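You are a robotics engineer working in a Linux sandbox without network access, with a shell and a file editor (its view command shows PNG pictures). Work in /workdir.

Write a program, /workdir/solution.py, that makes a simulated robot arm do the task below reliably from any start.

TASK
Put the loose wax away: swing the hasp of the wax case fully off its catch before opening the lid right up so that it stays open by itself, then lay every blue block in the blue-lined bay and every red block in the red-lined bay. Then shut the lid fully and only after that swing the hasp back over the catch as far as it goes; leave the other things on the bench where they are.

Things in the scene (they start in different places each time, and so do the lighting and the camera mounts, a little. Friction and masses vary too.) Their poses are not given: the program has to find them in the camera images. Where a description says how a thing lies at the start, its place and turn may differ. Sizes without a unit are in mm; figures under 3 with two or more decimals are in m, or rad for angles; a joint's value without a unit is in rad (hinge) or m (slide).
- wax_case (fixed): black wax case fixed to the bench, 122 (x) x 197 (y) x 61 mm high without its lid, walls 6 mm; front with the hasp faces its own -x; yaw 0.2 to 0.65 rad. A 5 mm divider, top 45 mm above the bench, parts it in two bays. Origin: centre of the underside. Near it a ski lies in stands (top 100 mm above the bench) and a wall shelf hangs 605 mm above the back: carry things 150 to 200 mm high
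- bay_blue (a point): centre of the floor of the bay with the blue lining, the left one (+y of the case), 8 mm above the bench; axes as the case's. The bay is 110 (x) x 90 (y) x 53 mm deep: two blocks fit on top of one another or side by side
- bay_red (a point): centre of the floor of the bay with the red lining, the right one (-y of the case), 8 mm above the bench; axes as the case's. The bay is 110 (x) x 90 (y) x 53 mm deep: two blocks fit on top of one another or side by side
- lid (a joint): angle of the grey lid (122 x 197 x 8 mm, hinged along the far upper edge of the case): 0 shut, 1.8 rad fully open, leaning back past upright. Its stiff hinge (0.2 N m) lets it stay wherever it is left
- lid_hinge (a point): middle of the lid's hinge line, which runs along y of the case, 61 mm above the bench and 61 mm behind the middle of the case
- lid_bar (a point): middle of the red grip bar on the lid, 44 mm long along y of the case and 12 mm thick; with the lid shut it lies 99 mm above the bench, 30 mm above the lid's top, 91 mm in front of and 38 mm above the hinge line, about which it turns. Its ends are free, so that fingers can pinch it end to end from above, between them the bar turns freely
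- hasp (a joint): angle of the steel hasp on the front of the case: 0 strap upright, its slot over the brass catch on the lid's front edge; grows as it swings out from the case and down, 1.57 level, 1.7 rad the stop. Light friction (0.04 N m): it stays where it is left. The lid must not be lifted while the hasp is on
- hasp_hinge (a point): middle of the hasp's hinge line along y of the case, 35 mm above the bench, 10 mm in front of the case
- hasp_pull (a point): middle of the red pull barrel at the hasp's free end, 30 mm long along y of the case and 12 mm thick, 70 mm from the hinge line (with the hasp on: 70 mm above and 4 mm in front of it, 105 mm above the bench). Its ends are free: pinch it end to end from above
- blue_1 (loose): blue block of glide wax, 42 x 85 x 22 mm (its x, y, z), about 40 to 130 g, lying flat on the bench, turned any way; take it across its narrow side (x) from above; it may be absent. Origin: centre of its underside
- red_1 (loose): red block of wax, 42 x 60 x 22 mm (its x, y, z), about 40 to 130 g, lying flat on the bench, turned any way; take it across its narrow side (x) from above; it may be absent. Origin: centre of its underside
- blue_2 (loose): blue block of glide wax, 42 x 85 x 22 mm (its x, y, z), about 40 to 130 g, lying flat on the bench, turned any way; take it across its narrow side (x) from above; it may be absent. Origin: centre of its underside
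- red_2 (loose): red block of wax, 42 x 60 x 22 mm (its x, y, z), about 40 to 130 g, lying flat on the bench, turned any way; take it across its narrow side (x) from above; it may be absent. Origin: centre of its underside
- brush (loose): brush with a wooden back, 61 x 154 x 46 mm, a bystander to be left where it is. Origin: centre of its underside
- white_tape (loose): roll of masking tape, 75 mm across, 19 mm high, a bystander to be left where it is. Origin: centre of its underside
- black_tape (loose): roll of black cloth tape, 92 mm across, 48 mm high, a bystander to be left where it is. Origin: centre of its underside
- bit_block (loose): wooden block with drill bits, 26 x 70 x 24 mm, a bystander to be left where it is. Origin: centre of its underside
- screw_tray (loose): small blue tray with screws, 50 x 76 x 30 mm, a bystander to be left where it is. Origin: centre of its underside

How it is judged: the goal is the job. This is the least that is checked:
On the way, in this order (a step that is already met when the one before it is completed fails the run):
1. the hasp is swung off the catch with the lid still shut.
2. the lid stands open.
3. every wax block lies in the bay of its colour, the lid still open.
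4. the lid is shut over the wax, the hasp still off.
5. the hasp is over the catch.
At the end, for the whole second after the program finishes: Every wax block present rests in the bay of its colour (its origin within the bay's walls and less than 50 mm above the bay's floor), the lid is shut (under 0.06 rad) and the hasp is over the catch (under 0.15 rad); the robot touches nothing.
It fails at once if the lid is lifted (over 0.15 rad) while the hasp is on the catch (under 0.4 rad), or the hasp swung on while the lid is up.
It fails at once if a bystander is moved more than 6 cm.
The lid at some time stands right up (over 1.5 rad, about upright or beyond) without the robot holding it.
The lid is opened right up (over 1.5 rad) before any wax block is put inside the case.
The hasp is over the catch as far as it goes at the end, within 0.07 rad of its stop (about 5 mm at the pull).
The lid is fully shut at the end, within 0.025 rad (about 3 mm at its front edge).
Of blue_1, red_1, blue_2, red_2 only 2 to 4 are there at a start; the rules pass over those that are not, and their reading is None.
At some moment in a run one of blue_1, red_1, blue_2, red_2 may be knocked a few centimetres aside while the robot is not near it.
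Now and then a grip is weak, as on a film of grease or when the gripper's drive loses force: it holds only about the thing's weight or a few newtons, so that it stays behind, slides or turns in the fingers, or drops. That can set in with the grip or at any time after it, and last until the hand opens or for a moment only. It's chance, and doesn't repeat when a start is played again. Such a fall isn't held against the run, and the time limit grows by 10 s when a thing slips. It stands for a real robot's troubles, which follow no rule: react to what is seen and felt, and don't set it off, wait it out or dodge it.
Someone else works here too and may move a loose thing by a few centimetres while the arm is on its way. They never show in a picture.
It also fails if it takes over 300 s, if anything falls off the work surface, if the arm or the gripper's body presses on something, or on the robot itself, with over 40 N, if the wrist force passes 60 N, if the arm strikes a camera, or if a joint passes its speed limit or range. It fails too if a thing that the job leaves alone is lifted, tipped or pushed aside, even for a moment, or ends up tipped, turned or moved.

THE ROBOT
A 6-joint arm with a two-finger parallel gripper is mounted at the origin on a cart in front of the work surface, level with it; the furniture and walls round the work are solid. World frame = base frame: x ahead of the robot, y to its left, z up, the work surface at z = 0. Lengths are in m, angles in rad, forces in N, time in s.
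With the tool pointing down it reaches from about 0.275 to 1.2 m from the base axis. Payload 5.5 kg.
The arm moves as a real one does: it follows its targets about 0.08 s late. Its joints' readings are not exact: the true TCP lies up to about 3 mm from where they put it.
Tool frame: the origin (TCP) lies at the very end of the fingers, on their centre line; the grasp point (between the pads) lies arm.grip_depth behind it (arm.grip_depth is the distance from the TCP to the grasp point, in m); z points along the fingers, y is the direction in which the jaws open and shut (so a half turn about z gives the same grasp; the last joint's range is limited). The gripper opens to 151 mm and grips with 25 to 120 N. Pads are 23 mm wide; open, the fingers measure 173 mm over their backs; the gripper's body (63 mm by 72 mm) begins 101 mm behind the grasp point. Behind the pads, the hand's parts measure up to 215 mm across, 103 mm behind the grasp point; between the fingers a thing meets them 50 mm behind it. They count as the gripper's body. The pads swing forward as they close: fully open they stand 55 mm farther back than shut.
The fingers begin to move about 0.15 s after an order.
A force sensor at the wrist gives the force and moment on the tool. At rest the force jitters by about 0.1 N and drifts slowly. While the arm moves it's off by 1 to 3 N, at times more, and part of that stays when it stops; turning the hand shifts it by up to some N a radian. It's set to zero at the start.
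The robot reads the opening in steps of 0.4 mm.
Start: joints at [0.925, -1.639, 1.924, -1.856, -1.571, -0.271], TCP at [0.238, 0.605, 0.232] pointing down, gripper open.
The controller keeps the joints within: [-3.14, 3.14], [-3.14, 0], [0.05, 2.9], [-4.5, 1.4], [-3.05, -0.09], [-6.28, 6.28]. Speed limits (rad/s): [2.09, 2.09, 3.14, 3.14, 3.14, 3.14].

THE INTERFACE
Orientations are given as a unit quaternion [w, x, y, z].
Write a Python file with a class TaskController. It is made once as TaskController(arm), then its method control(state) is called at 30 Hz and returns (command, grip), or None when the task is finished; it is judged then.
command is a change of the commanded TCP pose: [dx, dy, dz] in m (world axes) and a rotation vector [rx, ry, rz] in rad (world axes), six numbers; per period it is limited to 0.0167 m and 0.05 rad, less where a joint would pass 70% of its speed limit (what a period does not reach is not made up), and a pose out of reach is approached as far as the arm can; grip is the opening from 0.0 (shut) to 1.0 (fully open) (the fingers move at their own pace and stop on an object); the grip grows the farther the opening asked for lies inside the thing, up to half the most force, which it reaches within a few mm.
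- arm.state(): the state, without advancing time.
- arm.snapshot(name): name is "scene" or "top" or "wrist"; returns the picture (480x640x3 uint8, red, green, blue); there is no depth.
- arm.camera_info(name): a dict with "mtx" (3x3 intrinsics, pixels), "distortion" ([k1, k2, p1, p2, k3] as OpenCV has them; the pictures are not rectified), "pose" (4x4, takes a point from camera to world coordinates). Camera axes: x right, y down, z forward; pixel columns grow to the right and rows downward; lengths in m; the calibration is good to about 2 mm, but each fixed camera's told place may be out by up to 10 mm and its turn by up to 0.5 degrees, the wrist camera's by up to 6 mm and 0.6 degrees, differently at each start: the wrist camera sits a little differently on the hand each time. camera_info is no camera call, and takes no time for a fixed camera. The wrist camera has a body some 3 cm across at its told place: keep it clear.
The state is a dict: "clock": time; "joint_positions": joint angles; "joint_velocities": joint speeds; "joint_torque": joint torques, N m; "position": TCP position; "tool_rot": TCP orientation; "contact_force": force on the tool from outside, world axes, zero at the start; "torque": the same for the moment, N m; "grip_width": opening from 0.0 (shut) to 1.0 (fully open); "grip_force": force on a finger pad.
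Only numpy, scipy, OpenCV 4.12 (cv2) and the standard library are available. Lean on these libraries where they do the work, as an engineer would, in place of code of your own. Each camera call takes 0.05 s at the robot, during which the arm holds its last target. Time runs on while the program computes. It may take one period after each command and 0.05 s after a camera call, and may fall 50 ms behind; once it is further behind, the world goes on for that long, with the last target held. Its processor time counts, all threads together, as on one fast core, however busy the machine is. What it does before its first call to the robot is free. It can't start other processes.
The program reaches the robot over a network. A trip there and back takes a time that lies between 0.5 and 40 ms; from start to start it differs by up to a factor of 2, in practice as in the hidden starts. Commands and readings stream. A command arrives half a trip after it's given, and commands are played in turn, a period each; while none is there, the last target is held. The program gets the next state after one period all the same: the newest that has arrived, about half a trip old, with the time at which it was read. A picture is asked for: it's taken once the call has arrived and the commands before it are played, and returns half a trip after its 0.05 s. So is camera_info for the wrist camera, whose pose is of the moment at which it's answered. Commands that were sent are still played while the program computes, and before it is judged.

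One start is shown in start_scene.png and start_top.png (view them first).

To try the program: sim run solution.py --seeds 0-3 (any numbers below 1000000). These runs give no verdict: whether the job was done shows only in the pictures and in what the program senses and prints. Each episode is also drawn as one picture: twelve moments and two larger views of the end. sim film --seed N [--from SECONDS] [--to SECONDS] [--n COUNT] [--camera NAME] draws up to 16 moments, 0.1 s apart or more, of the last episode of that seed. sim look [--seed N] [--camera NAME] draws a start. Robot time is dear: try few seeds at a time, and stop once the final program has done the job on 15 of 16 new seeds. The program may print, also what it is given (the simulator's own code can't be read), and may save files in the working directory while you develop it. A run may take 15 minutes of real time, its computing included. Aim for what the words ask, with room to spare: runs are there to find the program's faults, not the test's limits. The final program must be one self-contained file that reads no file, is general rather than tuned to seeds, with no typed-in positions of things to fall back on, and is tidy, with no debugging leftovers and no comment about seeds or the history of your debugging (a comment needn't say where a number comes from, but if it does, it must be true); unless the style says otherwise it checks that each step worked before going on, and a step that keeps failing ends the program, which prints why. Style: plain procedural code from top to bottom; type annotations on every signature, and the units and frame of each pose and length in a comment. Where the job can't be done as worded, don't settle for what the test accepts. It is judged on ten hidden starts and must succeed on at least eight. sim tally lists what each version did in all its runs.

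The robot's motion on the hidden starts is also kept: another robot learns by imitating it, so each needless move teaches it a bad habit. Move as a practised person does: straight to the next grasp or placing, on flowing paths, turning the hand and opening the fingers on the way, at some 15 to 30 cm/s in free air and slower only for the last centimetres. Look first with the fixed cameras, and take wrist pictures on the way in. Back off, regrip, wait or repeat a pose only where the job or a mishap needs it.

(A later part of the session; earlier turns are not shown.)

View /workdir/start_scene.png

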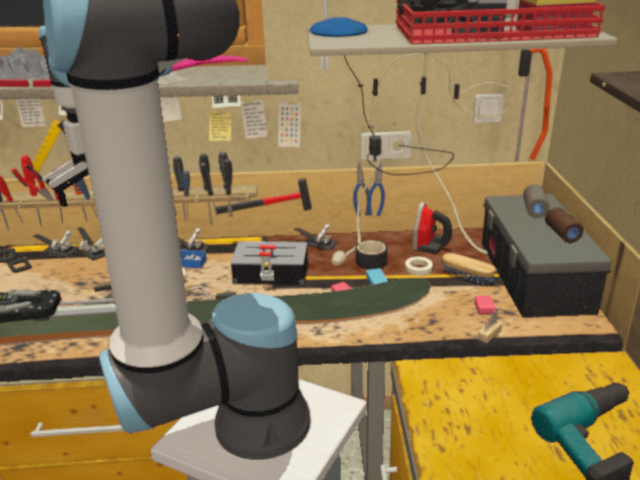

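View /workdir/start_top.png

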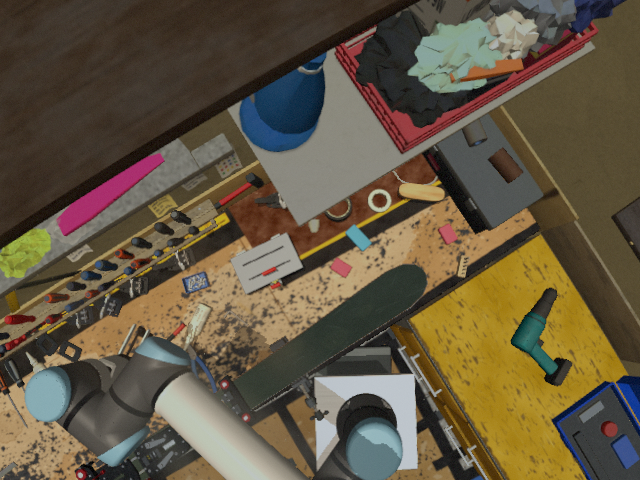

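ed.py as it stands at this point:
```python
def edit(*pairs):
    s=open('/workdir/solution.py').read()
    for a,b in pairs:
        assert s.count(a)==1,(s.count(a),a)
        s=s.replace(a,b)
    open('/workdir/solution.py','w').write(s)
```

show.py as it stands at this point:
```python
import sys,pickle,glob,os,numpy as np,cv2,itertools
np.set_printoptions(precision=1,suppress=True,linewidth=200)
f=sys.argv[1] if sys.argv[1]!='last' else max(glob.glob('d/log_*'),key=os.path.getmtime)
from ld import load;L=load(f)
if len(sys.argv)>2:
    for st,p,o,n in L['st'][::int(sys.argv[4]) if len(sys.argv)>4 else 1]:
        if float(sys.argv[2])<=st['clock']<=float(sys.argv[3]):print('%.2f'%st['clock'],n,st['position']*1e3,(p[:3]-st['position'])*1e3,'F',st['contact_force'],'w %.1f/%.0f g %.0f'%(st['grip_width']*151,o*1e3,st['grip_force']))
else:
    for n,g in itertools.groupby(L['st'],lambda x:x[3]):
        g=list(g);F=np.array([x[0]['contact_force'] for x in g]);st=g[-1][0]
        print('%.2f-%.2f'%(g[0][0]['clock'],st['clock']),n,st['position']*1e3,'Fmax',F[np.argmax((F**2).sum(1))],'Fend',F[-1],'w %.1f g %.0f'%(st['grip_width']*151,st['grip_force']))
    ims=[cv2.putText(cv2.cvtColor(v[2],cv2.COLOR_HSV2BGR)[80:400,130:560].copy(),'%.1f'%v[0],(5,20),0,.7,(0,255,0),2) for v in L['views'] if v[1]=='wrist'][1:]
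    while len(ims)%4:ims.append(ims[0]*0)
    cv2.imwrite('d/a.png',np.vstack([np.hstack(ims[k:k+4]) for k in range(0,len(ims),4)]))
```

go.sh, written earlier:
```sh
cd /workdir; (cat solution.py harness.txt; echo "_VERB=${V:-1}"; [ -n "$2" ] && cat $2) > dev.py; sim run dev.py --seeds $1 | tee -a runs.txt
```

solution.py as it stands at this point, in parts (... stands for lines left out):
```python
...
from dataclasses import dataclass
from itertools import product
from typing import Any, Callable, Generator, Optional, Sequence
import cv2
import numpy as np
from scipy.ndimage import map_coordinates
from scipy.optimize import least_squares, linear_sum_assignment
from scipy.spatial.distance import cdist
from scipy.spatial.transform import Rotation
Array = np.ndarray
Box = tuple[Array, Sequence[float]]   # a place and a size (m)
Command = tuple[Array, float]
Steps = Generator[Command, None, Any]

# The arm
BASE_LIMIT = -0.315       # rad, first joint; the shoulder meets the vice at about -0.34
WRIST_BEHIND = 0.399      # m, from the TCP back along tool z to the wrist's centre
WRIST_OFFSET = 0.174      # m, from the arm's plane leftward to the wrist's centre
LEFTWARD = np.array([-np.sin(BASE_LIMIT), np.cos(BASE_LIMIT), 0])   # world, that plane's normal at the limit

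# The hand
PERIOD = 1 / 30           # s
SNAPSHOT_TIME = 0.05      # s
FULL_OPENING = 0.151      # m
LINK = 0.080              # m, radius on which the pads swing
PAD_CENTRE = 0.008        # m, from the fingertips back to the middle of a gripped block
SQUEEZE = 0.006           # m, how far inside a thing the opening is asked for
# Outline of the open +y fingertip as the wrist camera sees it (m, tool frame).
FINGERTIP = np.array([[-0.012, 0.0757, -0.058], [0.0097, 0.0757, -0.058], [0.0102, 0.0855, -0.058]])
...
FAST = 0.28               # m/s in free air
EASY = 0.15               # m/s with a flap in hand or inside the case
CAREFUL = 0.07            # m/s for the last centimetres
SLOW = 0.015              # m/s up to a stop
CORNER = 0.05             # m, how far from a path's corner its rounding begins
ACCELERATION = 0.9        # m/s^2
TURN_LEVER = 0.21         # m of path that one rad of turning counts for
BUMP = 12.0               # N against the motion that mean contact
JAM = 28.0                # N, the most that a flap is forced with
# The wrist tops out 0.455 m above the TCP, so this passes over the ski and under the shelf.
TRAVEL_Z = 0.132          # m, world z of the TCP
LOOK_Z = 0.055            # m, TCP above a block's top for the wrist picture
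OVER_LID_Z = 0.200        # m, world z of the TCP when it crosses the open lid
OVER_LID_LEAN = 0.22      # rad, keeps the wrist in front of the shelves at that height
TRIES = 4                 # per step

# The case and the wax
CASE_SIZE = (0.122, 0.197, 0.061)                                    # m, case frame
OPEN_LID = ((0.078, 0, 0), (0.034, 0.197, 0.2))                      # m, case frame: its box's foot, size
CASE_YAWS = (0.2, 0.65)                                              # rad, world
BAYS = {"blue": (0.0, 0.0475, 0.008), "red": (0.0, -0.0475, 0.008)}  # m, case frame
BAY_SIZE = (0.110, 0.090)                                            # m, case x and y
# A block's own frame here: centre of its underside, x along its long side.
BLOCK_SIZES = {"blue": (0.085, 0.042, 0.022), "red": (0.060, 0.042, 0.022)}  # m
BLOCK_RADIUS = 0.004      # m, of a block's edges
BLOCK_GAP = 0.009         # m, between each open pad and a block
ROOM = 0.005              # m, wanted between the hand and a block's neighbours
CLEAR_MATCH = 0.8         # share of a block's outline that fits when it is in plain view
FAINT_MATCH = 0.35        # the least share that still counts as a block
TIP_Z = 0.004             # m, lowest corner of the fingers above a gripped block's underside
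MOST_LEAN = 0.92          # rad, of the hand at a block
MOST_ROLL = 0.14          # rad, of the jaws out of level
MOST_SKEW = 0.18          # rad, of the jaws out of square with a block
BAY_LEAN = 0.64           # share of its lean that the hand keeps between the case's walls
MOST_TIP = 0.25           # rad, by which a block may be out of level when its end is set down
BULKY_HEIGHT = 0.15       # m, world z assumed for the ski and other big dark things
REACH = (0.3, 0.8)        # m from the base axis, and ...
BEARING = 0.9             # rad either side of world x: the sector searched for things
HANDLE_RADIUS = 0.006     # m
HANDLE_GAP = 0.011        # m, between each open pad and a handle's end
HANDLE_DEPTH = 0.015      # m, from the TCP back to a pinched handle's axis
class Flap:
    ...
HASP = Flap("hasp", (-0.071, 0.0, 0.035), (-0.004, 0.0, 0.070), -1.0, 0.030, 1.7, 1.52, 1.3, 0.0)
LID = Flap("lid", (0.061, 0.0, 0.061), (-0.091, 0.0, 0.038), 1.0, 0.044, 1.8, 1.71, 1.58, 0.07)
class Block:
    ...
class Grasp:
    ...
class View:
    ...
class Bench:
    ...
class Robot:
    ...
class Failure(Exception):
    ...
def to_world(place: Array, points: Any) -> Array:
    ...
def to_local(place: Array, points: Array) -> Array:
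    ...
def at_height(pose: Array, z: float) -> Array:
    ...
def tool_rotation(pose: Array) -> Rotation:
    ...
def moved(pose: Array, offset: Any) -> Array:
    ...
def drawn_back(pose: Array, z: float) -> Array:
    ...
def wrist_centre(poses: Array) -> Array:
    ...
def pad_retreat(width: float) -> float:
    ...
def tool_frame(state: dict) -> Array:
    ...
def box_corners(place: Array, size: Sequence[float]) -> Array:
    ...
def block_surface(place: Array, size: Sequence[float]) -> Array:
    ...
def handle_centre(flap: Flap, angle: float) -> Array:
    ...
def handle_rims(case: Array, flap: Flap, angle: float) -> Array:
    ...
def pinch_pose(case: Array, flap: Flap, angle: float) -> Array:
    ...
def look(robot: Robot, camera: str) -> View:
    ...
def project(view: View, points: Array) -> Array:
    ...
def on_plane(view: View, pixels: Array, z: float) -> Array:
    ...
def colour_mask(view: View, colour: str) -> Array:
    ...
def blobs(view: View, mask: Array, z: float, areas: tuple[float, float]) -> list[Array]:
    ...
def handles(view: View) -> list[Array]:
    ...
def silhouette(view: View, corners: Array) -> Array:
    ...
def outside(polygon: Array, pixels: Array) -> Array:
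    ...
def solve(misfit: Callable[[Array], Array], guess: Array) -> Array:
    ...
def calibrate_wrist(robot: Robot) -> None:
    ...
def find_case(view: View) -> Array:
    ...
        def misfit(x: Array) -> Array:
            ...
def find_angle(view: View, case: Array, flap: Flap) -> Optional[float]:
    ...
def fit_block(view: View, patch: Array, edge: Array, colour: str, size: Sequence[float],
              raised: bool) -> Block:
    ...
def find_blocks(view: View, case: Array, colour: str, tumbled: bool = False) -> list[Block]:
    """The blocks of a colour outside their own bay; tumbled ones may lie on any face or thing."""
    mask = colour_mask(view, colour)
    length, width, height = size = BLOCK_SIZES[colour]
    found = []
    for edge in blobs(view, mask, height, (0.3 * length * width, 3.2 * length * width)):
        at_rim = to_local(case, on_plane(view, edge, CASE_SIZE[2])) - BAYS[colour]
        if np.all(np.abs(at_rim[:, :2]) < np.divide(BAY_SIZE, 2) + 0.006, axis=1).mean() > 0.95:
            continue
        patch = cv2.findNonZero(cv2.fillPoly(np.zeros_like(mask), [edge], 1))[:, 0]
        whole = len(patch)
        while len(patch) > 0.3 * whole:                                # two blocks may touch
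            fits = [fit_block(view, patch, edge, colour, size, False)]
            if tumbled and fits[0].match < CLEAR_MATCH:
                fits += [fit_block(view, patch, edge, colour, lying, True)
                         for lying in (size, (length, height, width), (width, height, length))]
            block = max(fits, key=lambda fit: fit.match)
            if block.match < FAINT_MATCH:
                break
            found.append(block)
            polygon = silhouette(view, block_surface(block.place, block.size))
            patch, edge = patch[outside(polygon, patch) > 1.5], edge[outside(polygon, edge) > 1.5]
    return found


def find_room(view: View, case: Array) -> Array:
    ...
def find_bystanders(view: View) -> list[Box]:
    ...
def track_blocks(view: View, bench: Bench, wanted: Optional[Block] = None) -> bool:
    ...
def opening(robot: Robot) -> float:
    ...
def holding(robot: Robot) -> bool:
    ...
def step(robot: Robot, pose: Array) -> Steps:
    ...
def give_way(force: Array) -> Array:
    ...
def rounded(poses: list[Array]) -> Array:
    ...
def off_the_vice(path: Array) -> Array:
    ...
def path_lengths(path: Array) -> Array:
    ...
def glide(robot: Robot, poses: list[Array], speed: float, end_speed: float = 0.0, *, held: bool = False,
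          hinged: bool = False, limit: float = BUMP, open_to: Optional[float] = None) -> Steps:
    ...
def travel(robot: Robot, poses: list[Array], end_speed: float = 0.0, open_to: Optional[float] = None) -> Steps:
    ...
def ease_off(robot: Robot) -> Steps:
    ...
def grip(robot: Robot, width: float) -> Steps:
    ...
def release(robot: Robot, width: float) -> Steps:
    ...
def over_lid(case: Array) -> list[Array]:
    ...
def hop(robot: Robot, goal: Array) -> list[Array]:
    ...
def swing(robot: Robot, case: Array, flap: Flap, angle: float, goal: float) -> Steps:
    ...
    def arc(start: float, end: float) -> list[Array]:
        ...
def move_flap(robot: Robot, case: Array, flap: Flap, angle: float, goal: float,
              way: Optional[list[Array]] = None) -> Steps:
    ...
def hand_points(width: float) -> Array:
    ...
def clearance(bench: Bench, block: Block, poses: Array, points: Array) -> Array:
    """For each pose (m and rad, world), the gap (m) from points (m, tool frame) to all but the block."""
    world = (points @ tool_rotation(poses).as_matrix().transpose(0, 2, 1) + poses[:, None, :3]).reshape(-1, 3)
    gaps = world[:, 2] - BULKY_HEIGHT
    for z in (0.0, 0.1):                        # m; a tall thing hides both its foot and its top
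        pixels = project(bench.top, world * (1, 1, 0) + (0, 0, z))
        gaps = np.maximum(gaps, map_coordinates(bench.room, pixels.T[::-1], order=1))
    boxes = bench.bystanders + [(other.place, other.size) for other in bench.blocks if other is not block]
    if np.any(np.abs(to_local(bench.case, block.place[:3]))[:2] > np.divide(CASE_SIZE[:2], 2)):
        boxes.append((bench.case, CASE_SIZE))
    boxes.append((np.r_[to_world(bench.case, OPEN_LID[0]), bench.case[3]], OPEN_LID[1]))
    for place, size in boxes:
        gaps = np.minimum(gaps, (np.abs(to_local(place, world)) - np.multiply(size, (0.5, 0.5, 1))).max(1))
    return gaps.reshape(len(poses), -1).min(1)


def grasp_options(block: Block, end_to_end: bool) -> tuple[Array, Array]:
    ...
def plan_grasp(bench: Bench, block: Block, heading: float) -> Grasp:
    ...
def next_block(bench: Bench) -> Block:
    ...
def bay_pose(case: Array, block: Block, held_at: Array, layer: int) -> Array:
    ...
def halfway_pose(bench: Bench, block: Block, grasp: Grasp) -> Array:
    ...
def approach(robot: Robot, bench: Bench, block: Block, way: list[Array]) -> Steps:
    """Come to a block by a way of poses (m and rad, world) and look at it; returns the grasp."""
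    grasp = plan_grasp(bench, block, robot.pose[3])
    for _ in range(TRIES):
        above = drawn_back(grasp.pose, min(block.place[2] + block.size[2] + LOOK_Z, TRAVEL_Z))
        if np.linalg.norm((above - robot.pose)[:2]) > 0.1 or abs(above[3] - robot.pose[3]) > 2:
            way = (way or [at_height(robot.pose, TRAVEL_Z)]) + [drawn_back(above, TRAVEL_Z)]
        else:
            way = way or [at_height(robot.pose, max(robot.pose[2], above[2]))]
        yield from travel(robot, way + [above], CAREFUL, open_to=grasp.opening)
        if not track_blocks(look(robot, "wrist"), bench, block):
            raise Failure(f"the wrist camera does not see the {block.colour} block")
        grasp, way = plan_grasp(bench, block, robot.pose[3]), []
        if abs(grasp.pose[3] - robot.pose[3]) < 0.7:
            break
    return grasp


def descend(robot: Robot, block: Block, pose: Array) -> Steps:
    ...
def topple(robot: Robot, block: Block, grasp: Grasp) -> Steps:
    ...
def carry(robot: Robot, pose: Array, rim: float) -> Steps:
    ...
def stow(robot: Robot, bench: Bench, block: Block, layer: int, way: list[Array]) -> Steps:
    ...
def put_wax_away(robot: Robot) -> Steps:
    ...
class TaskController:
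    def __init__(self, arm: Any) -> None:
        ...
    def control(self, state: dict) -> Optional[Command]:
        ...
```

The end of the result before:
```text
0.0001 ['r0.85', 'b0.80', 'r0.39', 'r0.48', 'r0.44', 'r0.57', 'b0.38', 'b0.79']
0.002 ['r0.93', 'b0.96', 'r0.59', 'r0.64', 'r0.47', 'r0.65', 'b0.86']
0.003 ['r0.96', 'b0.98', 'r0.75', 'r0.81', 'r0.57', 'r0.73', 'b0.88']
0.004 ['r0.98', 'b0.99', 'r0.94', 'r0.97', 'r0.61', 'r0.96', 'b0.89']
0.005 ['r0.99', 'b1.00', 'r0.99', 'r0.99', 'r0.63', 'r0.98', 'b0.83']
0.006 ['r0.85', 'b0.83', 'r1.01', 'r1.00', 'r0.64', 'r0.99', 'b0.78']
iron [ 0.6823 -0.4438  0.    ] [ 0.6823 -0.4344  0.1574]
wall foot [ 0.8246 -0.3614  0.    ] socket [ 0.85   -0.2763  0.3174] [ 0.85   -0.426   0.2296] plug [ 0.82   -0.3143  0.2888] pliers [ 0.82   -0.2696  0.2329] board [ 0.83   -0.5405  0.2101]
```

```bash
cd /workdir; python3 - <<'E'
from ed import edit
edit(("BLOCK_RADIUS = 0.004 ","BLOCK_RADIUS = 0.0045"),
("block = max(fits, key=lambda fit: fit.match)","block = max(fits, key=lambda fit: fit.match + 0.2 * (fit is fits[0]))"),
("fits[0].match < CLEAR_MATCH:","fits[0].match < CLEAR_MATCH:"),
("# The arm\n","# The arm and the limits of its cell\n"),
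("\n# The hand\n","""WALLWARD = np.array([0.871, 0.491, 0])                              # world, square to the rear wall
WALL_LIMIT = 0.735        # m along that, for the wrist's centre; the wrist meets the wall at 0.78

# The hand
"""),
("LOOK_Z = 0.055            # m, TCP above a block's top for the wrist picture","STAND_OFF = 0.078         # m, along the fingers from a grasp back to where the wrist picture is taken"),
("    return gaps.reshape(len(poses), -1).min(1)","""    wrists = wrist_centre(poses) - tool_rotation(poses).apply((0, 0, STAND_OFF))
    return np.minimum(gaps.reshape(len(poses), -1).min(1), WALL_LIMIT - wrists @ WALLWARD)"""),
("""        above = drawn_back(grasp.pose, min(block.place[2] + block.size[2] + LOOK_Z, TRAVEL_Z))
""","""        above = moved(grasp.pose, (0, 0, -STAND_OFF))
        above[2] = min(max(above[2], block.place[2] + block.size[2] + 0.03), TRAVEL_Z)
"""),
("[drawn_back(above, TRAVEL_Z)]","[at_height(above, TRAVEL_Z)]"),
("abs(above[3] - robot.pose[3]) > 2:","abs(above[3] - robot.pose[3]) > 0.7:"),
)
E
V=0 bash go.sh 0,3; for f in $(ls -t d/log*|head -2); do python3 show.py $f | tail -23; done
```

View /workdir/d/a.png

```text
seed 0: ran (39.5 s, 0.12 s of it while the program computed)
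  peaks (forces smoothed over 0.04 s; joint_speed as a share of its limit): {'wrist_N': 28.34, 'joint_speed': 0.63}
  printed:
    /workdir/d/log_19672527911.pkl
    0.01 find_case [0.492  0.3157 0.     0.2019]
    1.72 find_case [0.4823 0.3144 0.     0.2048]
    3.54 find_angle ('hasp', 1.48)
    6.41 find_angle ('lid', 1.68)
    34.81 find_angle ('lid', np.float64(0.0))
    37.70 find_angle ('hasp', 0.02)
seed 3: ran (37.1 s, 0.13 s of it while the program computed)
  peaks (forces smoothed over 0.04 s; joint_speed as a share of its limit): {'wrist_N': 29.76, 'joint_speed': 0.57}; upsets: ['blue_1 was moved 25 mm at 7.9 s']
  printed:
    /workdir/d/log_19672442464.pkl
    0.01 find_case [0.4519 0.2558 0.     0.4566]
    1.88 find_case [0.4495 0.2631 0.     0.4502]
    3.72 find_angle ('hasp', 1.48)
    6.58 find_angle ('lid', 1.68)
    A blue block did not get to its bay; taking it again.
    32.37 find_angle ('lid', np.float64(0.0))
    35.30 find_angle ('hasp', 0.02)
seed 0 drawn, picture: /workdir/pics/film_13_0.png
seed 3 drawn, picture: /workdir/pics/film_13_3.png
2 run
15.27-15.43 stow/release/step [430.4 302.1  21.9] Fmax [-3.7 -1.7 16. ] Fend [-1.2 -1.5 12.7] w 39.7 g 53
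15.47-18.68 stow/approach/travel/glide/step [ 569.1 -191.8   71.9] Fmax [ 2.6 -1.2  4.2] Fend [-1.7 -0.9 -2. ] w 107.5 g 0
18.72-19.57 stow/descend/glide/step [ 529.8 -227.4   13.8] Fmax [-2.9 -2.1 -1. ] Fend [-0.9 -0.9  1. ] w 107.5 g 0
19.61-19.98 stow/grip/step [ 526.2 -231.8   10.2] Fmax [-1.7  2.3 27.3] Fend [-1.1  1.  16.2] w 85.7 g 65
20.01-22.44 stow/carry/glide/step [517.7  29.5  14.7] Fmax [-0.8  1.1 15.6] Fend [-0.8 -1.7  0.2] w 85.3 g 68
22.48-22.64 stow/release/step [518.   29.4   9.6] Fmax [-2.4 -1.7  7.1] Fend [-0.5 -0.6  0.2] w 86.0 g 52
22.68-24.91 stow/approach/travel/glide/step [516.9  39.4  91.1] Fmax [ 1.3 -3.9  1.5] Fend [ 2.1 -0.2 -1. ] w 60.1 g 0
24.94-25.88 stow/descend/glide/step [515.6  37.8   6.9] Fmax [ 0.4 -0.2  2.7] Fend [-0.  -0.7  0.4] w 60.1 g 0
25.91-26.24 stow/grip/step [516.2  37.6   1.7] Fmax [-2.1 -0.2 23.2] Fend [-0.4 -0.5  4.3] w 39.7 g 62
26.27-28.41 stow/carry/glide/step [430.3 302.2  38.1] Fmax [-0.8 -0.5 -7.3] Fend [ 0.7 -0.7 -0.6] w 39.4 g 61
28.44-28.61 stow/release/step [430.3 302.2  32.5] Fmax [ 0.1 -0.5 -2.5] Fend [ 0.4 -0.7 -0.9] w 40.1 g 47
28.64-30.03 move_flap/travel/glide/step [551.3 312.3 140.7] Fmax [-3.2 -3.1  1.4] Fend [ 1.5  0.2 -1. ] w 66.0 g 0
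30.07-30.43 move_flap/grip/step [550.7 313.  131.3] Fmax [-4. 15.  8.] Fend [-1.5 10.   3.1] w 41.2 g 63
30.47-32.10 move_flap/swing/glide/step [423.1 250.4  83.1] Fmax [  9.6   2.  -10.9] Fend [ 1.9 -2.8 12.5] w 41.2 g 66
32.13-32.13 move_flap/swing/glide/ease_off/step [423.2 250.3  82.9] Fmax [-5.6 -4.1 25.7] Fend [-5.6 -4.1 25.7] w 41.2 g 67
32.17-32.33 move_flap/release/step [423.4 250.3  83.2] Fmax [-9.6 -4.5 34. ] Fend [-1.4 -1.   2.1] w 41.9 g 51
32.37-33.37 move_flap/travel/glide/step [321.9 201.6  29.4] Fmax [-3.1 -2.6  1.7] Fend [ 0.8 -1.7 -1.5] w 52.1 g 0
33.40-33.77 move_flap/grip/step [322.6 201.1  19.7] Fmax [ 1.5 -9.4  0.8] Fend [ 1.5 -8.4  0.4] w 27.0 g 63
33.80-35.00 move_flap/swing/glide/step [383.  230.4  90.6] Fmax [-15.8  -9.7   9.9] Fend [-6.8 -3.1  3.3] w 26.6 g 62
35.03-35.03 move_flap/swing/glide/ease_off/step [383.3 230.5  90.6] Fmax [-13.7  -6.3   9.5] Fend [-13.7  -6.3   9.5] w 27.0 g 63
35.07-35.27 move_flap/release/step [382.7 230.4  90.2] Fmax [-19.   -8.2  15.6] Fend [-0.6 -0.8 -1.8] w 31.7 g 0
35.30-35.76 travel/glide/step [383.6 230.6 134.4] Fmax [ 0.1 -0.7 -2.3] Fend [ 0.6 -1.2  1.7] w 52.1 g 0
35.79-35.79  [383.8 230.6 138.3] Fmax [ 1.2 -1.3  2. ] Fend [ 1.2 -1.3  2. ] w 52.1 g 0
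18.27-18.44 stow/release/step [472.8 356.8  18.3] Fmax [ 3.9 -3.4 -2.4] Fend [ 3.7 -3.1 -0.9] w 40.1 g 48
18.48-21.46 stow/approach/travel/glide/step [ 587.  -237.7   74.4] Fmax [  3.9 -10.    6.9] Fend [ 0.4 -8.5  2.3] w 82.4 g 0
21.49-22.39 stow/descend/glide/step [ 605.4 -294.3   13.5] Fmax [ 1.3 -9.3  4. ] Fend [ 0.6 -7.5  3.9] w 82.4 g 0
22.43-22.76 stow/grip/step [ 606.5 -298.5   11. ] Fmax [-0.6 -9.5 16.6] Fend [-0.2 -6.8 11.7] w 62.7 g 62
22.79-25.29 stow/carry/glide/step [452.6  63.1  15.8] Fmax [ 0.2 -7.1 11.3] Fend [ 0.8 -8.5  3.8] w 62.7 g 64
25.32-25.49 stow/release/step [452.9  63.   10.6] Fmax [-1.5 -8.1 13.3] Fend [ 1.5 -7.   3.4] w 63.4 g 48
25.52-27.72 stow/approach/travel/glide/step [451.2  79.8  93.4] Fmax [ 3.4 -8.7  6.5] Fend [ 5.1 -1.1 -0.9] w 60.1 g 0
27.75-28.62 stow/descend/glide/step [448.8  78.7   6.9] Fmax [ 4.2 -2.7  2.2] Fend [ 3.4 -2.1 -0.3] w 60.1 g 0
28.65-28.98 stow/grip/step [449.4  78.5   1.7] Fmax [-1.1 -0.8 29.4] Fend [ 2.4 -2.   6. ] w 39.7 g 61
29.02-30.85 stow/carry/glide/step [491.  271.8  38.1] Fmax [ 2.7 -2.   8.6] Fend [ 3.9 -2.5 -0.4] w 39.4 g 61
30.88-31.05 stow/release/step [490.9 271.8  32.5] Fmax [ 3.8 -3.4 -2.2] Fend [ 3.7 -2.9 -0.6] w 40.1 g 47
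31.08-32.48 move_flap/travel/glide/step [593.1 337.3 140.6] Fmax [ 7.  -3.8  0.6] Fend [ 4.7 -2.1  0.4] w 66.0 g 0
32.51-32.88 move_flap/grip/step [592.7 337.2 131.2] Fmax [ 6.4 -5.   4.4] Fend [ 5.7 -5.   2.3] w 41.2 g 64
32.91-34.54 move_flap/swing/glide/step [453.7 308.2  82.8] Fmax [14.5 -1.9 -9.6] Fend [ 5.  -3.8 11.6] w 41.2 g 66
34.58-34.58 move_flap/swing/glide/ease_off/step [453.7 308.2  82.6] Fmax [-1.7 -6.9 25. ] Fend [-1.7 -6.9 25. ] w 41.2 g 67
34.61-34.77 move_flap/release/step [453.9 308.2  83. ] Fmax [-5.3 -8.1 32.9] Fend [ 3.5 -4.2  2.9] w 41.9 g 51
34.81-35.80 move_flap/travel/glide/step [343.6 285.6  29.2] Fmax [ 7.3 -4.2  0.8] Fend [ 4.4 -2.7 -2.2] w 52.1 g 0
35.83-36.20 move_flap/grip/step [344.1 285.5  19.5] Fmax [ 4.4 -7.5  1. ] Fend [ 4.2 -6.9  0.7] w 27.0 g 63
36.23-37.43 move_flap/swing/glide/step [409.9 298.9  90.4] Fmax [-13.7 -10.4  12.5] Fend [-4.  -5.8  4.3] w 27.0 g 63
37.47-37.47 move_flap/swing/glide/ease_off/step [410.3 299.   90.4] Fmax [-10.7  -7.3  10.2] Fend [-10.7  -7.3  10.2] w 27.0 g 63
37.50-37.67 move_flap/release/step [409.8 299.   90.4] Fmax [-15.5  -9.   16.1] Fend [-1.8 -4.8 -1.1] w 27.7 g 51
37.70-38.16 travel/glide/step [410.6 299.1 134.3] Fmax [ 4.1 -3.4  2.4] Fend [ 2.9 -2.8  2.3] w 52.1 g 0
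38.19-38.19  [410.7 299.2 138.3] Fmax [ 3.7 -3.3  2.8] Fend [ 3.7 -3.3  2.8] w 52.1 g 0
```

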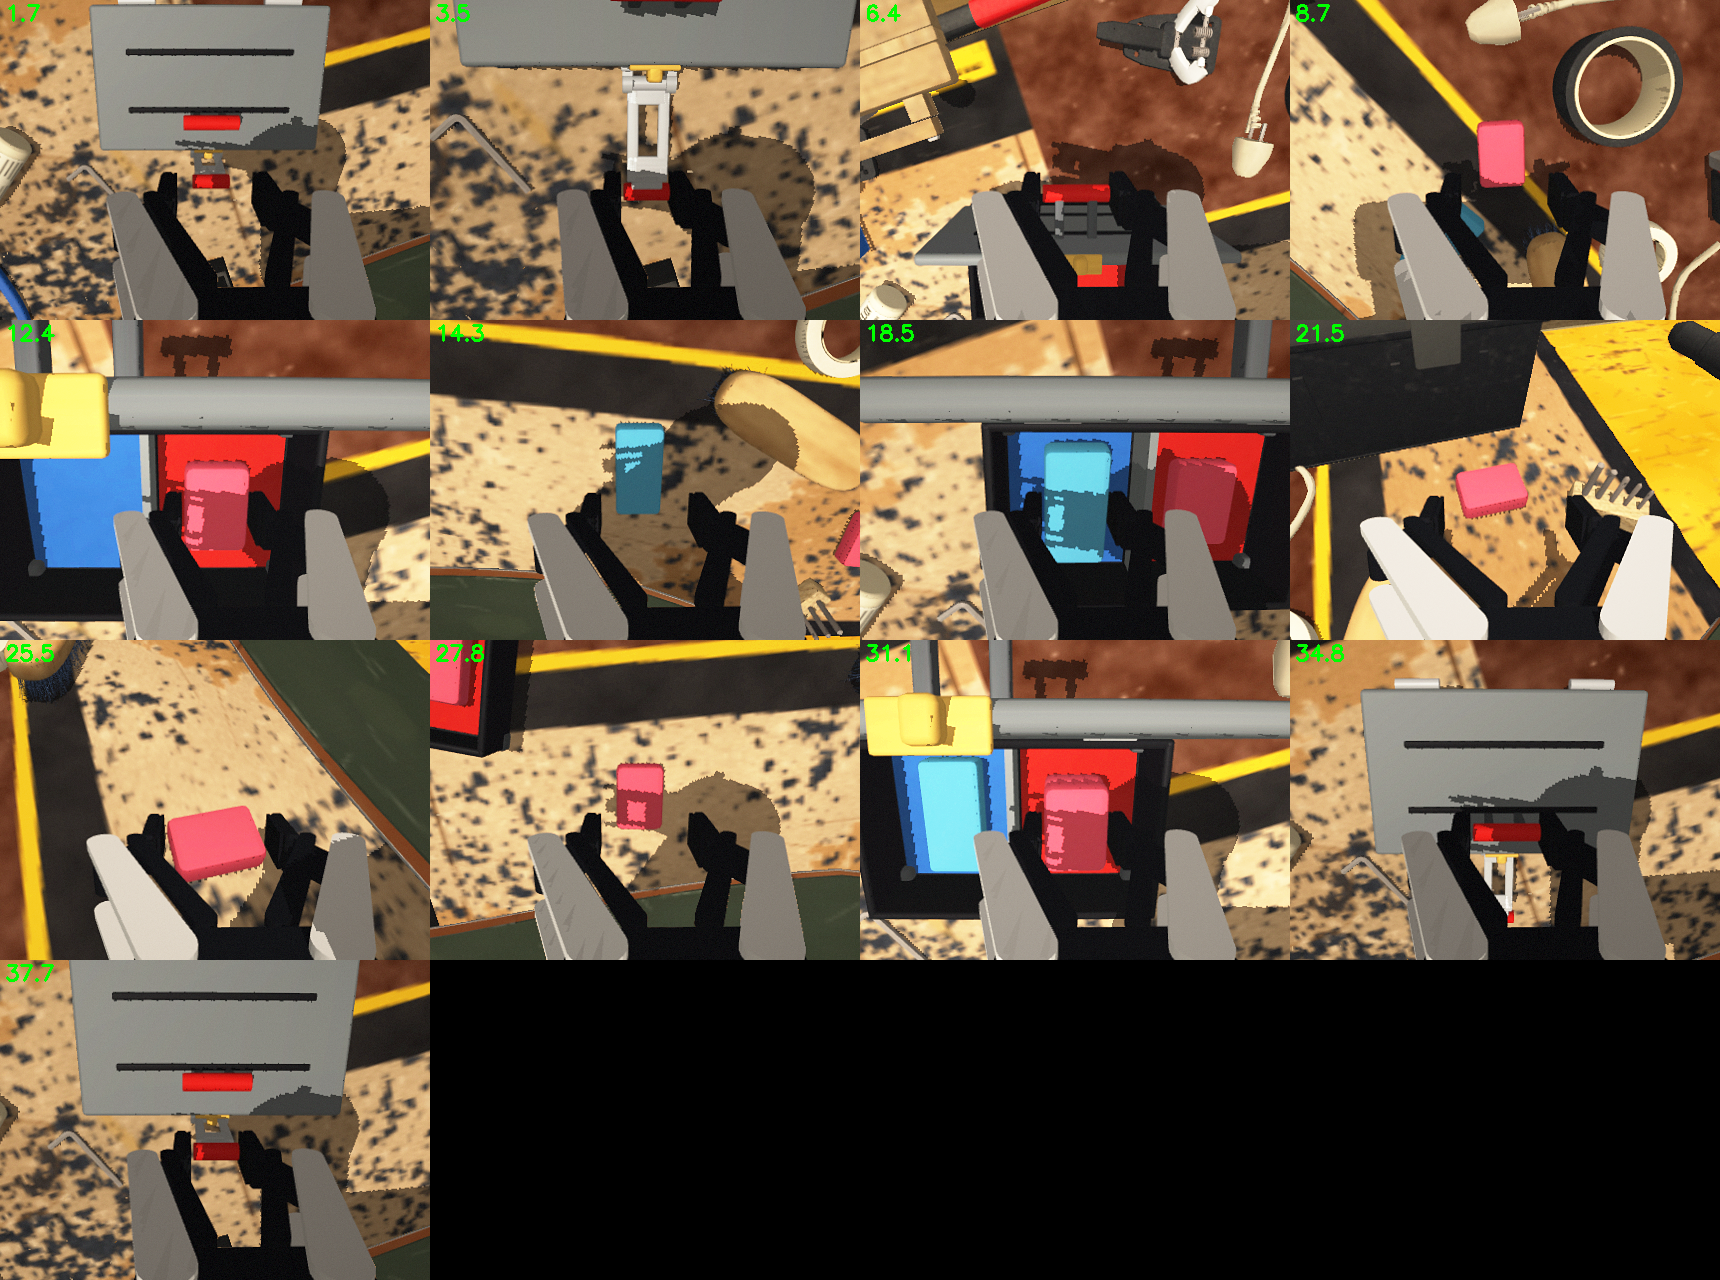

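```bash
cd /workdir; python3 show.py d/log_19672442464.pkl | sed -n 10,22p; python3 show.py d/log_19672442464.pkl 10.05 11.2 | cut -c1-150;  python3 show.py d/log_19672442464.pkl 15.1 15.7 | cut -c1-150; python3 show.py d/log_19672442464.pkl 31.6 32.2 | cut -c1-150;python3 show.py d/log_19672442464.pkl 34.4 35.1 | cut -c1-150
```

View /workdir/d/a.png

```text
6.58-8.95 stow/approach/travel/glide/step [553.7 -76.7  94.6] Fmax [ 1.5 -3.6 -0.6] Fend [ 1.1 -1.5 -1.8] w 60.1 g 0
8.98-9.84 stow/descend/glide/step [532.4 -70.3   9.8] Fmax [ 2.2 -1.9 -2.4] Fend [ 0.1 -0.7 -0.3] w 60.1 g 0
9.88-10.24 stow/grip/step [532.1 -71.5   4. ] Fmax [-5.8  2.5 26.5] Fend [ 0.3 -0.2  7.5] w 39.4 g 62
10.28-10.84 stow/carry/glide/step [531.8 -70.7  92.4] Fmax [ 0.4 -0.2  7.1] Fend [ 0.1 -0.   0.6] w 36.1 g 0
10.88-11.04 stow/release/step [531.1 -69.  101.5] Fmax [-0.1 -0.4  2. ] Fend [ 0.  -0.4 -0.5] w 36.4 g 0
11.07-11.37 stow/approach/travel/glide/step [537.  -63.4  90.2] Fmax [-0.9 -1.4  0. ] Fend [ 0.5 -0.2  0.8] w 60.1 g 0
11.40-12.23 stow/descend/glide/step [531.8 -69.3   9.8] Fmax [ 0.8 -0.2 -3.3] Fend [-0.1 -0.8  0.1] w 60.1 g 0
12.27-12.63 stow/grip/step [531.5 -70.5   3.9] Fmax [-5.4  2.4 26.6] Fend [0.3 0.1 7.4] w 39.4 g 62
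12.67-15.23 stow/carry/glide/step [429.7 301.9  26.8] Fmax [ 0.4 -0.   7.1] Fend [-0.6 -1.2 -1.4] w 39.0 g 63
15.27-15.43 stow/release/step [430.4 302.1  21.9] Fmax [-3.7 -1.7 16. ] Fend [-1.2 -1.5 12.7] w 39.7 g 53
15.47-18.68 stow/approach/travel/glide/step [ 569.1 -191.8   71.9] Fmax [ 2.6 -1.2  4.2] Fend [-1.7 -0.9 -2. ] w 107.5 g 0
18.72-19.57 stow/descend/glide/step [ 529.8 -227.4   13.8] Fmax [-2.9 -2.1 -1. ] Fend [-0.9 -0.9  1. ] w 107.5 g 0
19.61-19.98 stow/grip/step [ 526.2 -231.8   10.2] Fmax [-1.7  2.3 27.3] Fend [-1.1  1.  16.2] w 85.7 g 65
10.07 stow/grip/step [531.4 -71.3   3.3] [ 0.1 -0.   0.1] F [ 0.3 -0.1 -0.4] w 55.0/36 g 0
10.11 stow/grip/step [531.4 -71.3   3.4] [ 0.1 -0.   0.1] F [ 0.1 -0.2 -0.6] w 49.6/36 g 0
10.14 stow/grip/step [531.5 -71.3   3.4] [0. 0. 0.] F [-0.  -0.3 -0.3] w 44.5/36 g 0
10.18 stow/grip/step [531.6 -71.4   3.6] [-0.2  0.1 -0.2] F [-5.8  2.5 26.5] w 40.1/36 g 51
10.21 stow/grip/step [532.1 -71.6   4. ] [-0.6  0.3 -0.5] F [-0.5 -0.   5.7] w 39.4/36 g 61
10.24 stow/grip/step [532.1 -71.5   4. ] [-0.6  0.3 -0.5] F [ 0.3 -0.2  7.5] w 39.4/36 g 62
10.28 stow/carry/glide/step [532.1 -71.5   4. ] [-0.6  0.3  0.5] F [ 0.4 -0.2  7.1] w 39.4/36 g 62
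10.31 stow/carry/glide/step [532.1 -71.5   4. ] [-0.6  0.3  2.5] F [ 0.5 -0.3  6.9] w 39.4/36 g 62
10.34 stow/carry/glide/step [531.9 -71.5   4.1] [-0.4  0.2  5.3] F [ 0.4 -0.7 -2.4] w 39.4/36 g 62
10.38 stow/carry/glide/step [531.5 -71.3   4.7] [-0.   0.   8.8] F [-0.2  0.  -3.3] w 39.4/36 g 62
10.41 stow/carry/glide/step [531.1 -71.2   6.2] [ 0.3 -0.1 12.3] F [-0.3 -0.4 -4. ] w 39.4/36 g 62
10.44 stow/carry/glide/step [530.9 -71.1   8.7] [ 0.5 -0.2 15.7] F [-1.1 -0.7 -3.9] w 41.2/36 g 24
10.47 stow/carry/glide/step [530.9 -71.1  12.4] [ 0.6 -0.2 19.1] F [-0.4 -0.4 -3.6] w 41.6/36 g 9
10.51 stow/carry/glide/step [530.9 -71.1  17.1] [ 0.6 -0.2 22.4] F [-0.7  0.2 -2.1] w 41.9/36 g 4
10.54 stow/carry/glide/step [530.9 -71.1  22.8] [ 0.6 -0.2 25.7] F [ 0.2 -0.1 -1.5] w 41.9/36 g 2
10.57 stow/carry/glide/step [530.9 -71.1  29.5] [ 0.5 -0.2 28.2] F [ 0.1 -0.3 -2.9] w 37.9/36 g 0
10.61 stow/carry/glide/step [531.  -71.1  37.3] [ 0.5 -0.1 29.8] F [-0.1 -1.6 -2.7] w 36.1/36 g 0
10.64 stow/carry/glide/step [531.  -71.2  45.9] [ 0.4 -0.1 29.5] F [-0.8 -0.6 -2.5] w 36.1/36 g 0
10.68 stow/carry/glide/step [531.2 -71.2  55. ] [ 0.3 -0.1 27.6] F [-0.8 -0.5 -2.1] w 36.1/36 g 0
10.71 stow/carry/glide/step [531.4 -71.3  64.2] [ 0.   0.3 24.5] F [ 1.4 -0.1 -0.4] w 36.1/36 g 0
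10.74 stow/carry/glide/step [531.6 -71.3  72.8] [-0.4  0.9 20.9] F [ 0.6  0.5 -0.3] w 36.1/36 g 0
10.78 stow/carry/glide/step [531.8 -71.2  80.5] [-0.8  1.4 17.1] F [-0.3 -0.1 -0.4] w 36.1/36 g 0
10.81 stow/carry/glide/step [531.9 -71.   87. ] [-1.   1.8 13.2] F [-0.1  0.3  0.8] w 36.1/36 g 0
10.84 stow/carry/glide/step [531.8 -70.7  92.4] [-1.   1.7  8.7] F [ 0.1 -0.   0.6] w 36.1/36 g 0
10.88 stow/release/step [531.7 -70.1  96.6] [-0.9  1.2  4.5] F [ 0.1 -0.4  1.3] w 36.1/60 g 0
10.91 stow/release/step [531.6 -69.7  99.5] [-0.8  0.7  1.6] F [-0.1 -0.4  2. ] w 36.1/60 g 0
10.94 stow/release/step [531.6 -69.3 101.1] [-0.7  0.4  0.1] F [ 0.1 -0.2  1.4] w 36.1/60 g 0
10.97 stow/release/step [531.4 -69.2 101.6] [-0.6  0.2 -0.4] F [ 0.3 -0.3  0.2] w 36.1/60 g 0
11.01 stow/release/step [531.2 -69.1 101.6] [-0.4  0.1 -0.5] F [ 0.3 -0.2 -0.4] w 36.1/60 g 0
11.04 stow/release/step [531.1 -69.  101.5] [-0.3  0.1 -0.3] F [ 0.  -0.4 -0.5] w 36.4/60 g 0
11.07 stow/approach/travel/glide/step [531.  -69.  101.3] [ 0.3  0.5 -1. ] F [ 0.1 -0.3 -0.8] w 41.2/60 g 0
11.17 stow/approach/travel/glide/step [530.8 -68.9 101.2] [ 1.2  1.2 -2.5] F [ 0.  -0.4 -0.4] w 55.8/60 g 0
11.20 stow/approach/travel/glide/step [531.  -68.9 101. ] [ 2.3  2.4 -4.7] F [-0.2 -0.4  0.4] w 59.4/60 g 0
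15.10 stow/carry/glide/step [429.7 301.9  37.9] [ 0.2  0.1 -9.1] F [ 0.3 -0.9 -1.7] w 39.0/36 g 63
15.13 stow/carry/glide/step [429.6 301.9  34.4] [ 0.3  0.1 -7.9] F [ 0.2 -0.2 -2.2] w 39.0/36 g 63
15.17 stow/carry/glide/step [429.5 301.8  31.5] [ 0.4  0.1 -7.4] F [ 0.5 -0.4 -0.6] w 39.0/36 g 63
15.20 stow/carry/glide/step [429.6 301.8  29.1] [ 0.4  0.1 -7.3] F [ 0.2 -0.8 -1. ] w 39.0/36 g 63
15.23 stow/carry/glide/step [429.7 301.9  26.8] [ 0.3  0.1 -5.3] F [-0.6 -1.2 -1.4] w 39.0/36 g 63
15.27 stow/release/step [429.8 301.9  24.5] [ 0.2  0.1 -3.1] F [ 0.1 -1.  -1.5] w 39.0/47 g 63
15.30 stow/release/step [429.7 301.9  22.7] [ 0.2  0.1 -1.3] F [ 0.7 -0.8  5.6] w 39.0/47 g 64
15.33 stow/release/step [430. 302.  22.] [-0.  -0.  -0.5] F [-2.6 -0.8 13.7] w 39.0/47 g 65
15.37 stow/release/step [430.1 302.   21.8] [-0.2 -0.1 -0.3] F [-3.7 -1.7 16. ] w 39.0/47 g 65
15.40 stow/release/step [430.3 302.   21.8] [-0.3 -0.1 -0.4] F [-3.5 -1.9 15.5] w 39.0/47 g 65
15.43 stow/release/step [430.4 302.1  21.9] [-0.4 -0.1 -0.5] F [-1.2 -1.5 12.7] w 39.7/47 g 53
15.47 stow/approach/travel/glide/step [430.5 302.1  21.9] [-0.5 -0.1  0.6] F [ 0.9 -0.7 -0.1] w 44.1/47 g 0
15.62 stow/approach/travel/glide/step [430.  302.   21.5] [-0. -0.  3.] F [ 0.5 -0.7 -0.4] w 47.0/47 g 0
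15.65 stow/approach/travel/glide/step [429.9 301.9  21.6] [0.1 0.  5.8] F [ 0.9 -0.6 -1.1] w 47.0/47 g 0
15.68 stow/approach/travel/glide/step [429.7 301.9  22.4] [0.2 0.1 9. ] F [ 0.8 -0.7 -1.8] w 47.0/47 g 0
31.60 move_flap/swing/glide/step [432.6 255.1 101.9] [ -7.8  -3.3 -13. ] F [-0.9 -4.5 10.2] w 41.2/38 g 65
31.63 move_flap/swing/glide/step [430.1 253.8  97.7] [ -6.3  -2.6 -10.8] F [ 0.3 -4.2  8.1] w 41.2/38 g 65
31.67 move_flap/swing/glide/step [428.  252.8  93.8] [-4.1 -1.5 -7. ] F [ 3.2 -3.2  5.7] w 41.2/38 g 65
31.70 move_flap/swing/glide/step [426.3 252.   90.7] [-2.7 -0.8 -4.3] F [ 6.1 -2.4  2.6] w 41.2/38 g 65
31.73 move_flap/swing/glide/step [425.4 251.5  88.7] [-1.9 -0.5 -2.8] F [ 8.6 -2.2  0.2] w 41.2/38 g 65
31.77 move_flap/swing/glide/step [425.  251.3  87.7] [-1.6 -0.3 -2.3] F [ 7.1 -2.5  3. ] w 41.2/38 g 65
31.80 move_flap/swing/glide/step [424.7 251.2  87.2] [-1.6 -0.3 -2.2] F [ 4.9 -2.2  4.4] w 41.2/38 g 65
31.83 move_flap/swing/glide/step [424.6 251.1  86.7] [-1.6 -0.3 -2.2] F [ 4.1 -2.2  4.6] w 41.2/38 g 65
31.87 move_flap/swing/glide/step [424.4 251.   86.3] [-1.6 -0.3 -2.2] F [ 3.4 -2.4  5. ] w 41.2/38 g 65
31.90 move_flap/swing/glide/step [424.2 250.9  85.8] [-1.6 -0.3 -2.2] F [ 3.3 -2.3  5.2] w 41.2/38 g 65
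31.93 move_flap/swing/glide/step [424.  250.8  85.4] [-1.6 -0.3 -2.3] F [ 3.  -2.8  5.3] w 41.2/38 g 65
31.97 move_flap/swing/glide/step [423.9 250.7  84.9] [-1.6 -0.3 -2.3] F [ 2.9 -2.7  5.8] w 41.2/38 g 65
32.00 move_flap/swing/glide/step [423.7 250.6  84.5] [-1.6 -0.3 -2.3] F [ 2.7 -2.7  5.9] w 41.2/38 g 65
32.03 move_flap/swing/glide/step [423.5 250.5  84. ] [-1.6 -0.3 -2.3] F [ 3.  -3.   5.8] w 41.2/38 g 65
32.07 move_flap/swing/glide/step [423.3 250.4  83.6] [-1.6 -0.3 -2.3] F [ 2.8 -2.7  5.9] w 41.2/38 g 65
32.10 move_flap/swing/glide/step [423.1 250.4  83.1] [-1.6 -0.3 -2.3] F [ 1.9 -2.8 12.5] w 41.2/38 g 66
32.13 move_flap/swing/glide/ease_off/step [423.2 250.3  82.9] [0. 0. 0.] F [-5.6 -4.1 25.7] w 41.2/38 g 67
32.17 move_flap/release/step [423.2 250.3  82.8] [-0.   0.   0.1] F [-9.6 -4.5 34. ] w 41.2/66 g 68
32.20 move_flap/release/step [423.3 250.3  83. ] [-0.2  0.  -0.1] F [-10.9  -4.2  22.1] w 41.2/66 g 67
34.40 move_flap/swing/glide/step [349.2 213.9  77.1] [14.1  6.7  8.7] F [-15.8  -9.7   9.9] w 27.0/24 g 63
34.43 move_flap/swing/glide/step [353.1 215.7  80. ] [14.4  6.9  7.6] F [-15.1  -8.3  11. ] w 27.0/24 g 63
34.47 move_flap/swing/glide/step [357.2 217.7  82.6] [14.6  7.   6.4] F [-12.4  -5.9   9.4] w 27.0/24 g 63
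34.50 move_flap/swing/glide/step [361.4 219.8  84.8] [14.1  6.8  5. ] F [-10.5  -4.3   7.3] w 27.0/24 g 63
34.53 move_flap/swing/glide/step [365.7 221.8  86.7] [12.5  6.   3.6] F [-9.  -4.2  7. ] w 27.0/24 g 63
34.57 move_flap/swing/glide/step [369.9 223.9  88.1] [9.6 4.6 2.4] F [-7.7 -3.5  5.3] w 26.6/24 g 63
34.60 move_flap/swing/glide/step [373.6 225.7  89.2] [6.3 3.  1.4] F [-6.7 -1.5  3.8] w 26.6/24 g 62
34.63 move_flap/swing/glide/step [376.4 227.1  89.8] [4.  1.8 0.9] F [-5.8 -1.1  1.8] w 26.6/24 g 62
34.67 move_flap/swing/glide/step [378.  227.9  90.1] [2.7 1.2 0.6] F [-5.8 -1.7  2.9] w 26.6/24 g 62
34.70 move_flap/swing/glide/step [379.  228.4  90.2] [2.3 1.  0.6] F [-7.  -2.5  4.7] w 26.6/24 g 63
34.73 move_flap/swing/glide/step [379.5 228.7  90.3] [2.1 0.9 0.6] F [-7.4 -3.   5.1] w 26.6/24 g 63
34.77 move_flap/swing/glide/step [380.  228.9  90.3] [2.1 0.9 0.6] F [-7.7 -2.7  5.1] w 26.6/24 g 63
34.80 move_flap/swing/glide/step [380.4 229.1  90.4] [2.1 0.9 0.6] F [-7.6 -2.9  4.8] w 26.6/24 g 63
34.83 move_flap/swing/glide/step [380.8 229.3  90.4] [2.2 0.9 0.6] F [-7.4 -2.9  4.3] w 26.6/24 g 63
34.87 move_flap/swing/glide/step [381.3 229.5  90.5] [2.2 0.9 0.6] F [-7.2 -3.3  4. ] w 26.6/24 g 63
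34.90 move_flap/swing/glide/step [381.7 229.7  90.5] [2.2 0.9 0.6] F [-6.8 -3.1  4. ] w 26.6/24 g 63
34.93 move_flap/swing/glide/step [382.1 230.   90.6] [2.2 0.9 0.6] F [-6.9 -3.3  3.8] w 26.6/24 g 62
34.97 move_flap/swing/glide/step [382.5 230.2  90.6] [2.2 0.9 0.5] F [-6.8 -3.1  3.6] w 26.6/24 g 62
35.00 move_flap/swing/glide/step [383.  230.4  90.6] [2.3 0.9 0.5] F [-6.8 -3.1  3.3] w 26.6/24 g 62
35.03 move_flap/swing/glide/ease_off/step [383.3 230.5  90.6] [0. 0. 0.] F [-13.7  -6.3   9.5] w 27.0/24 g 63
35.07 move_flap/release/step [383.5 230.6  90.6] [-0.2 -0.1  0. ] F [-19.   -8.2  15.6] w 27.0/52 g 64
35.10 move_flap/release/step [383.4 230.5  90.6] [-0.1  0.   0. ] F [-15.9  -6.7  17.5] w 27.0/52 g 64
```

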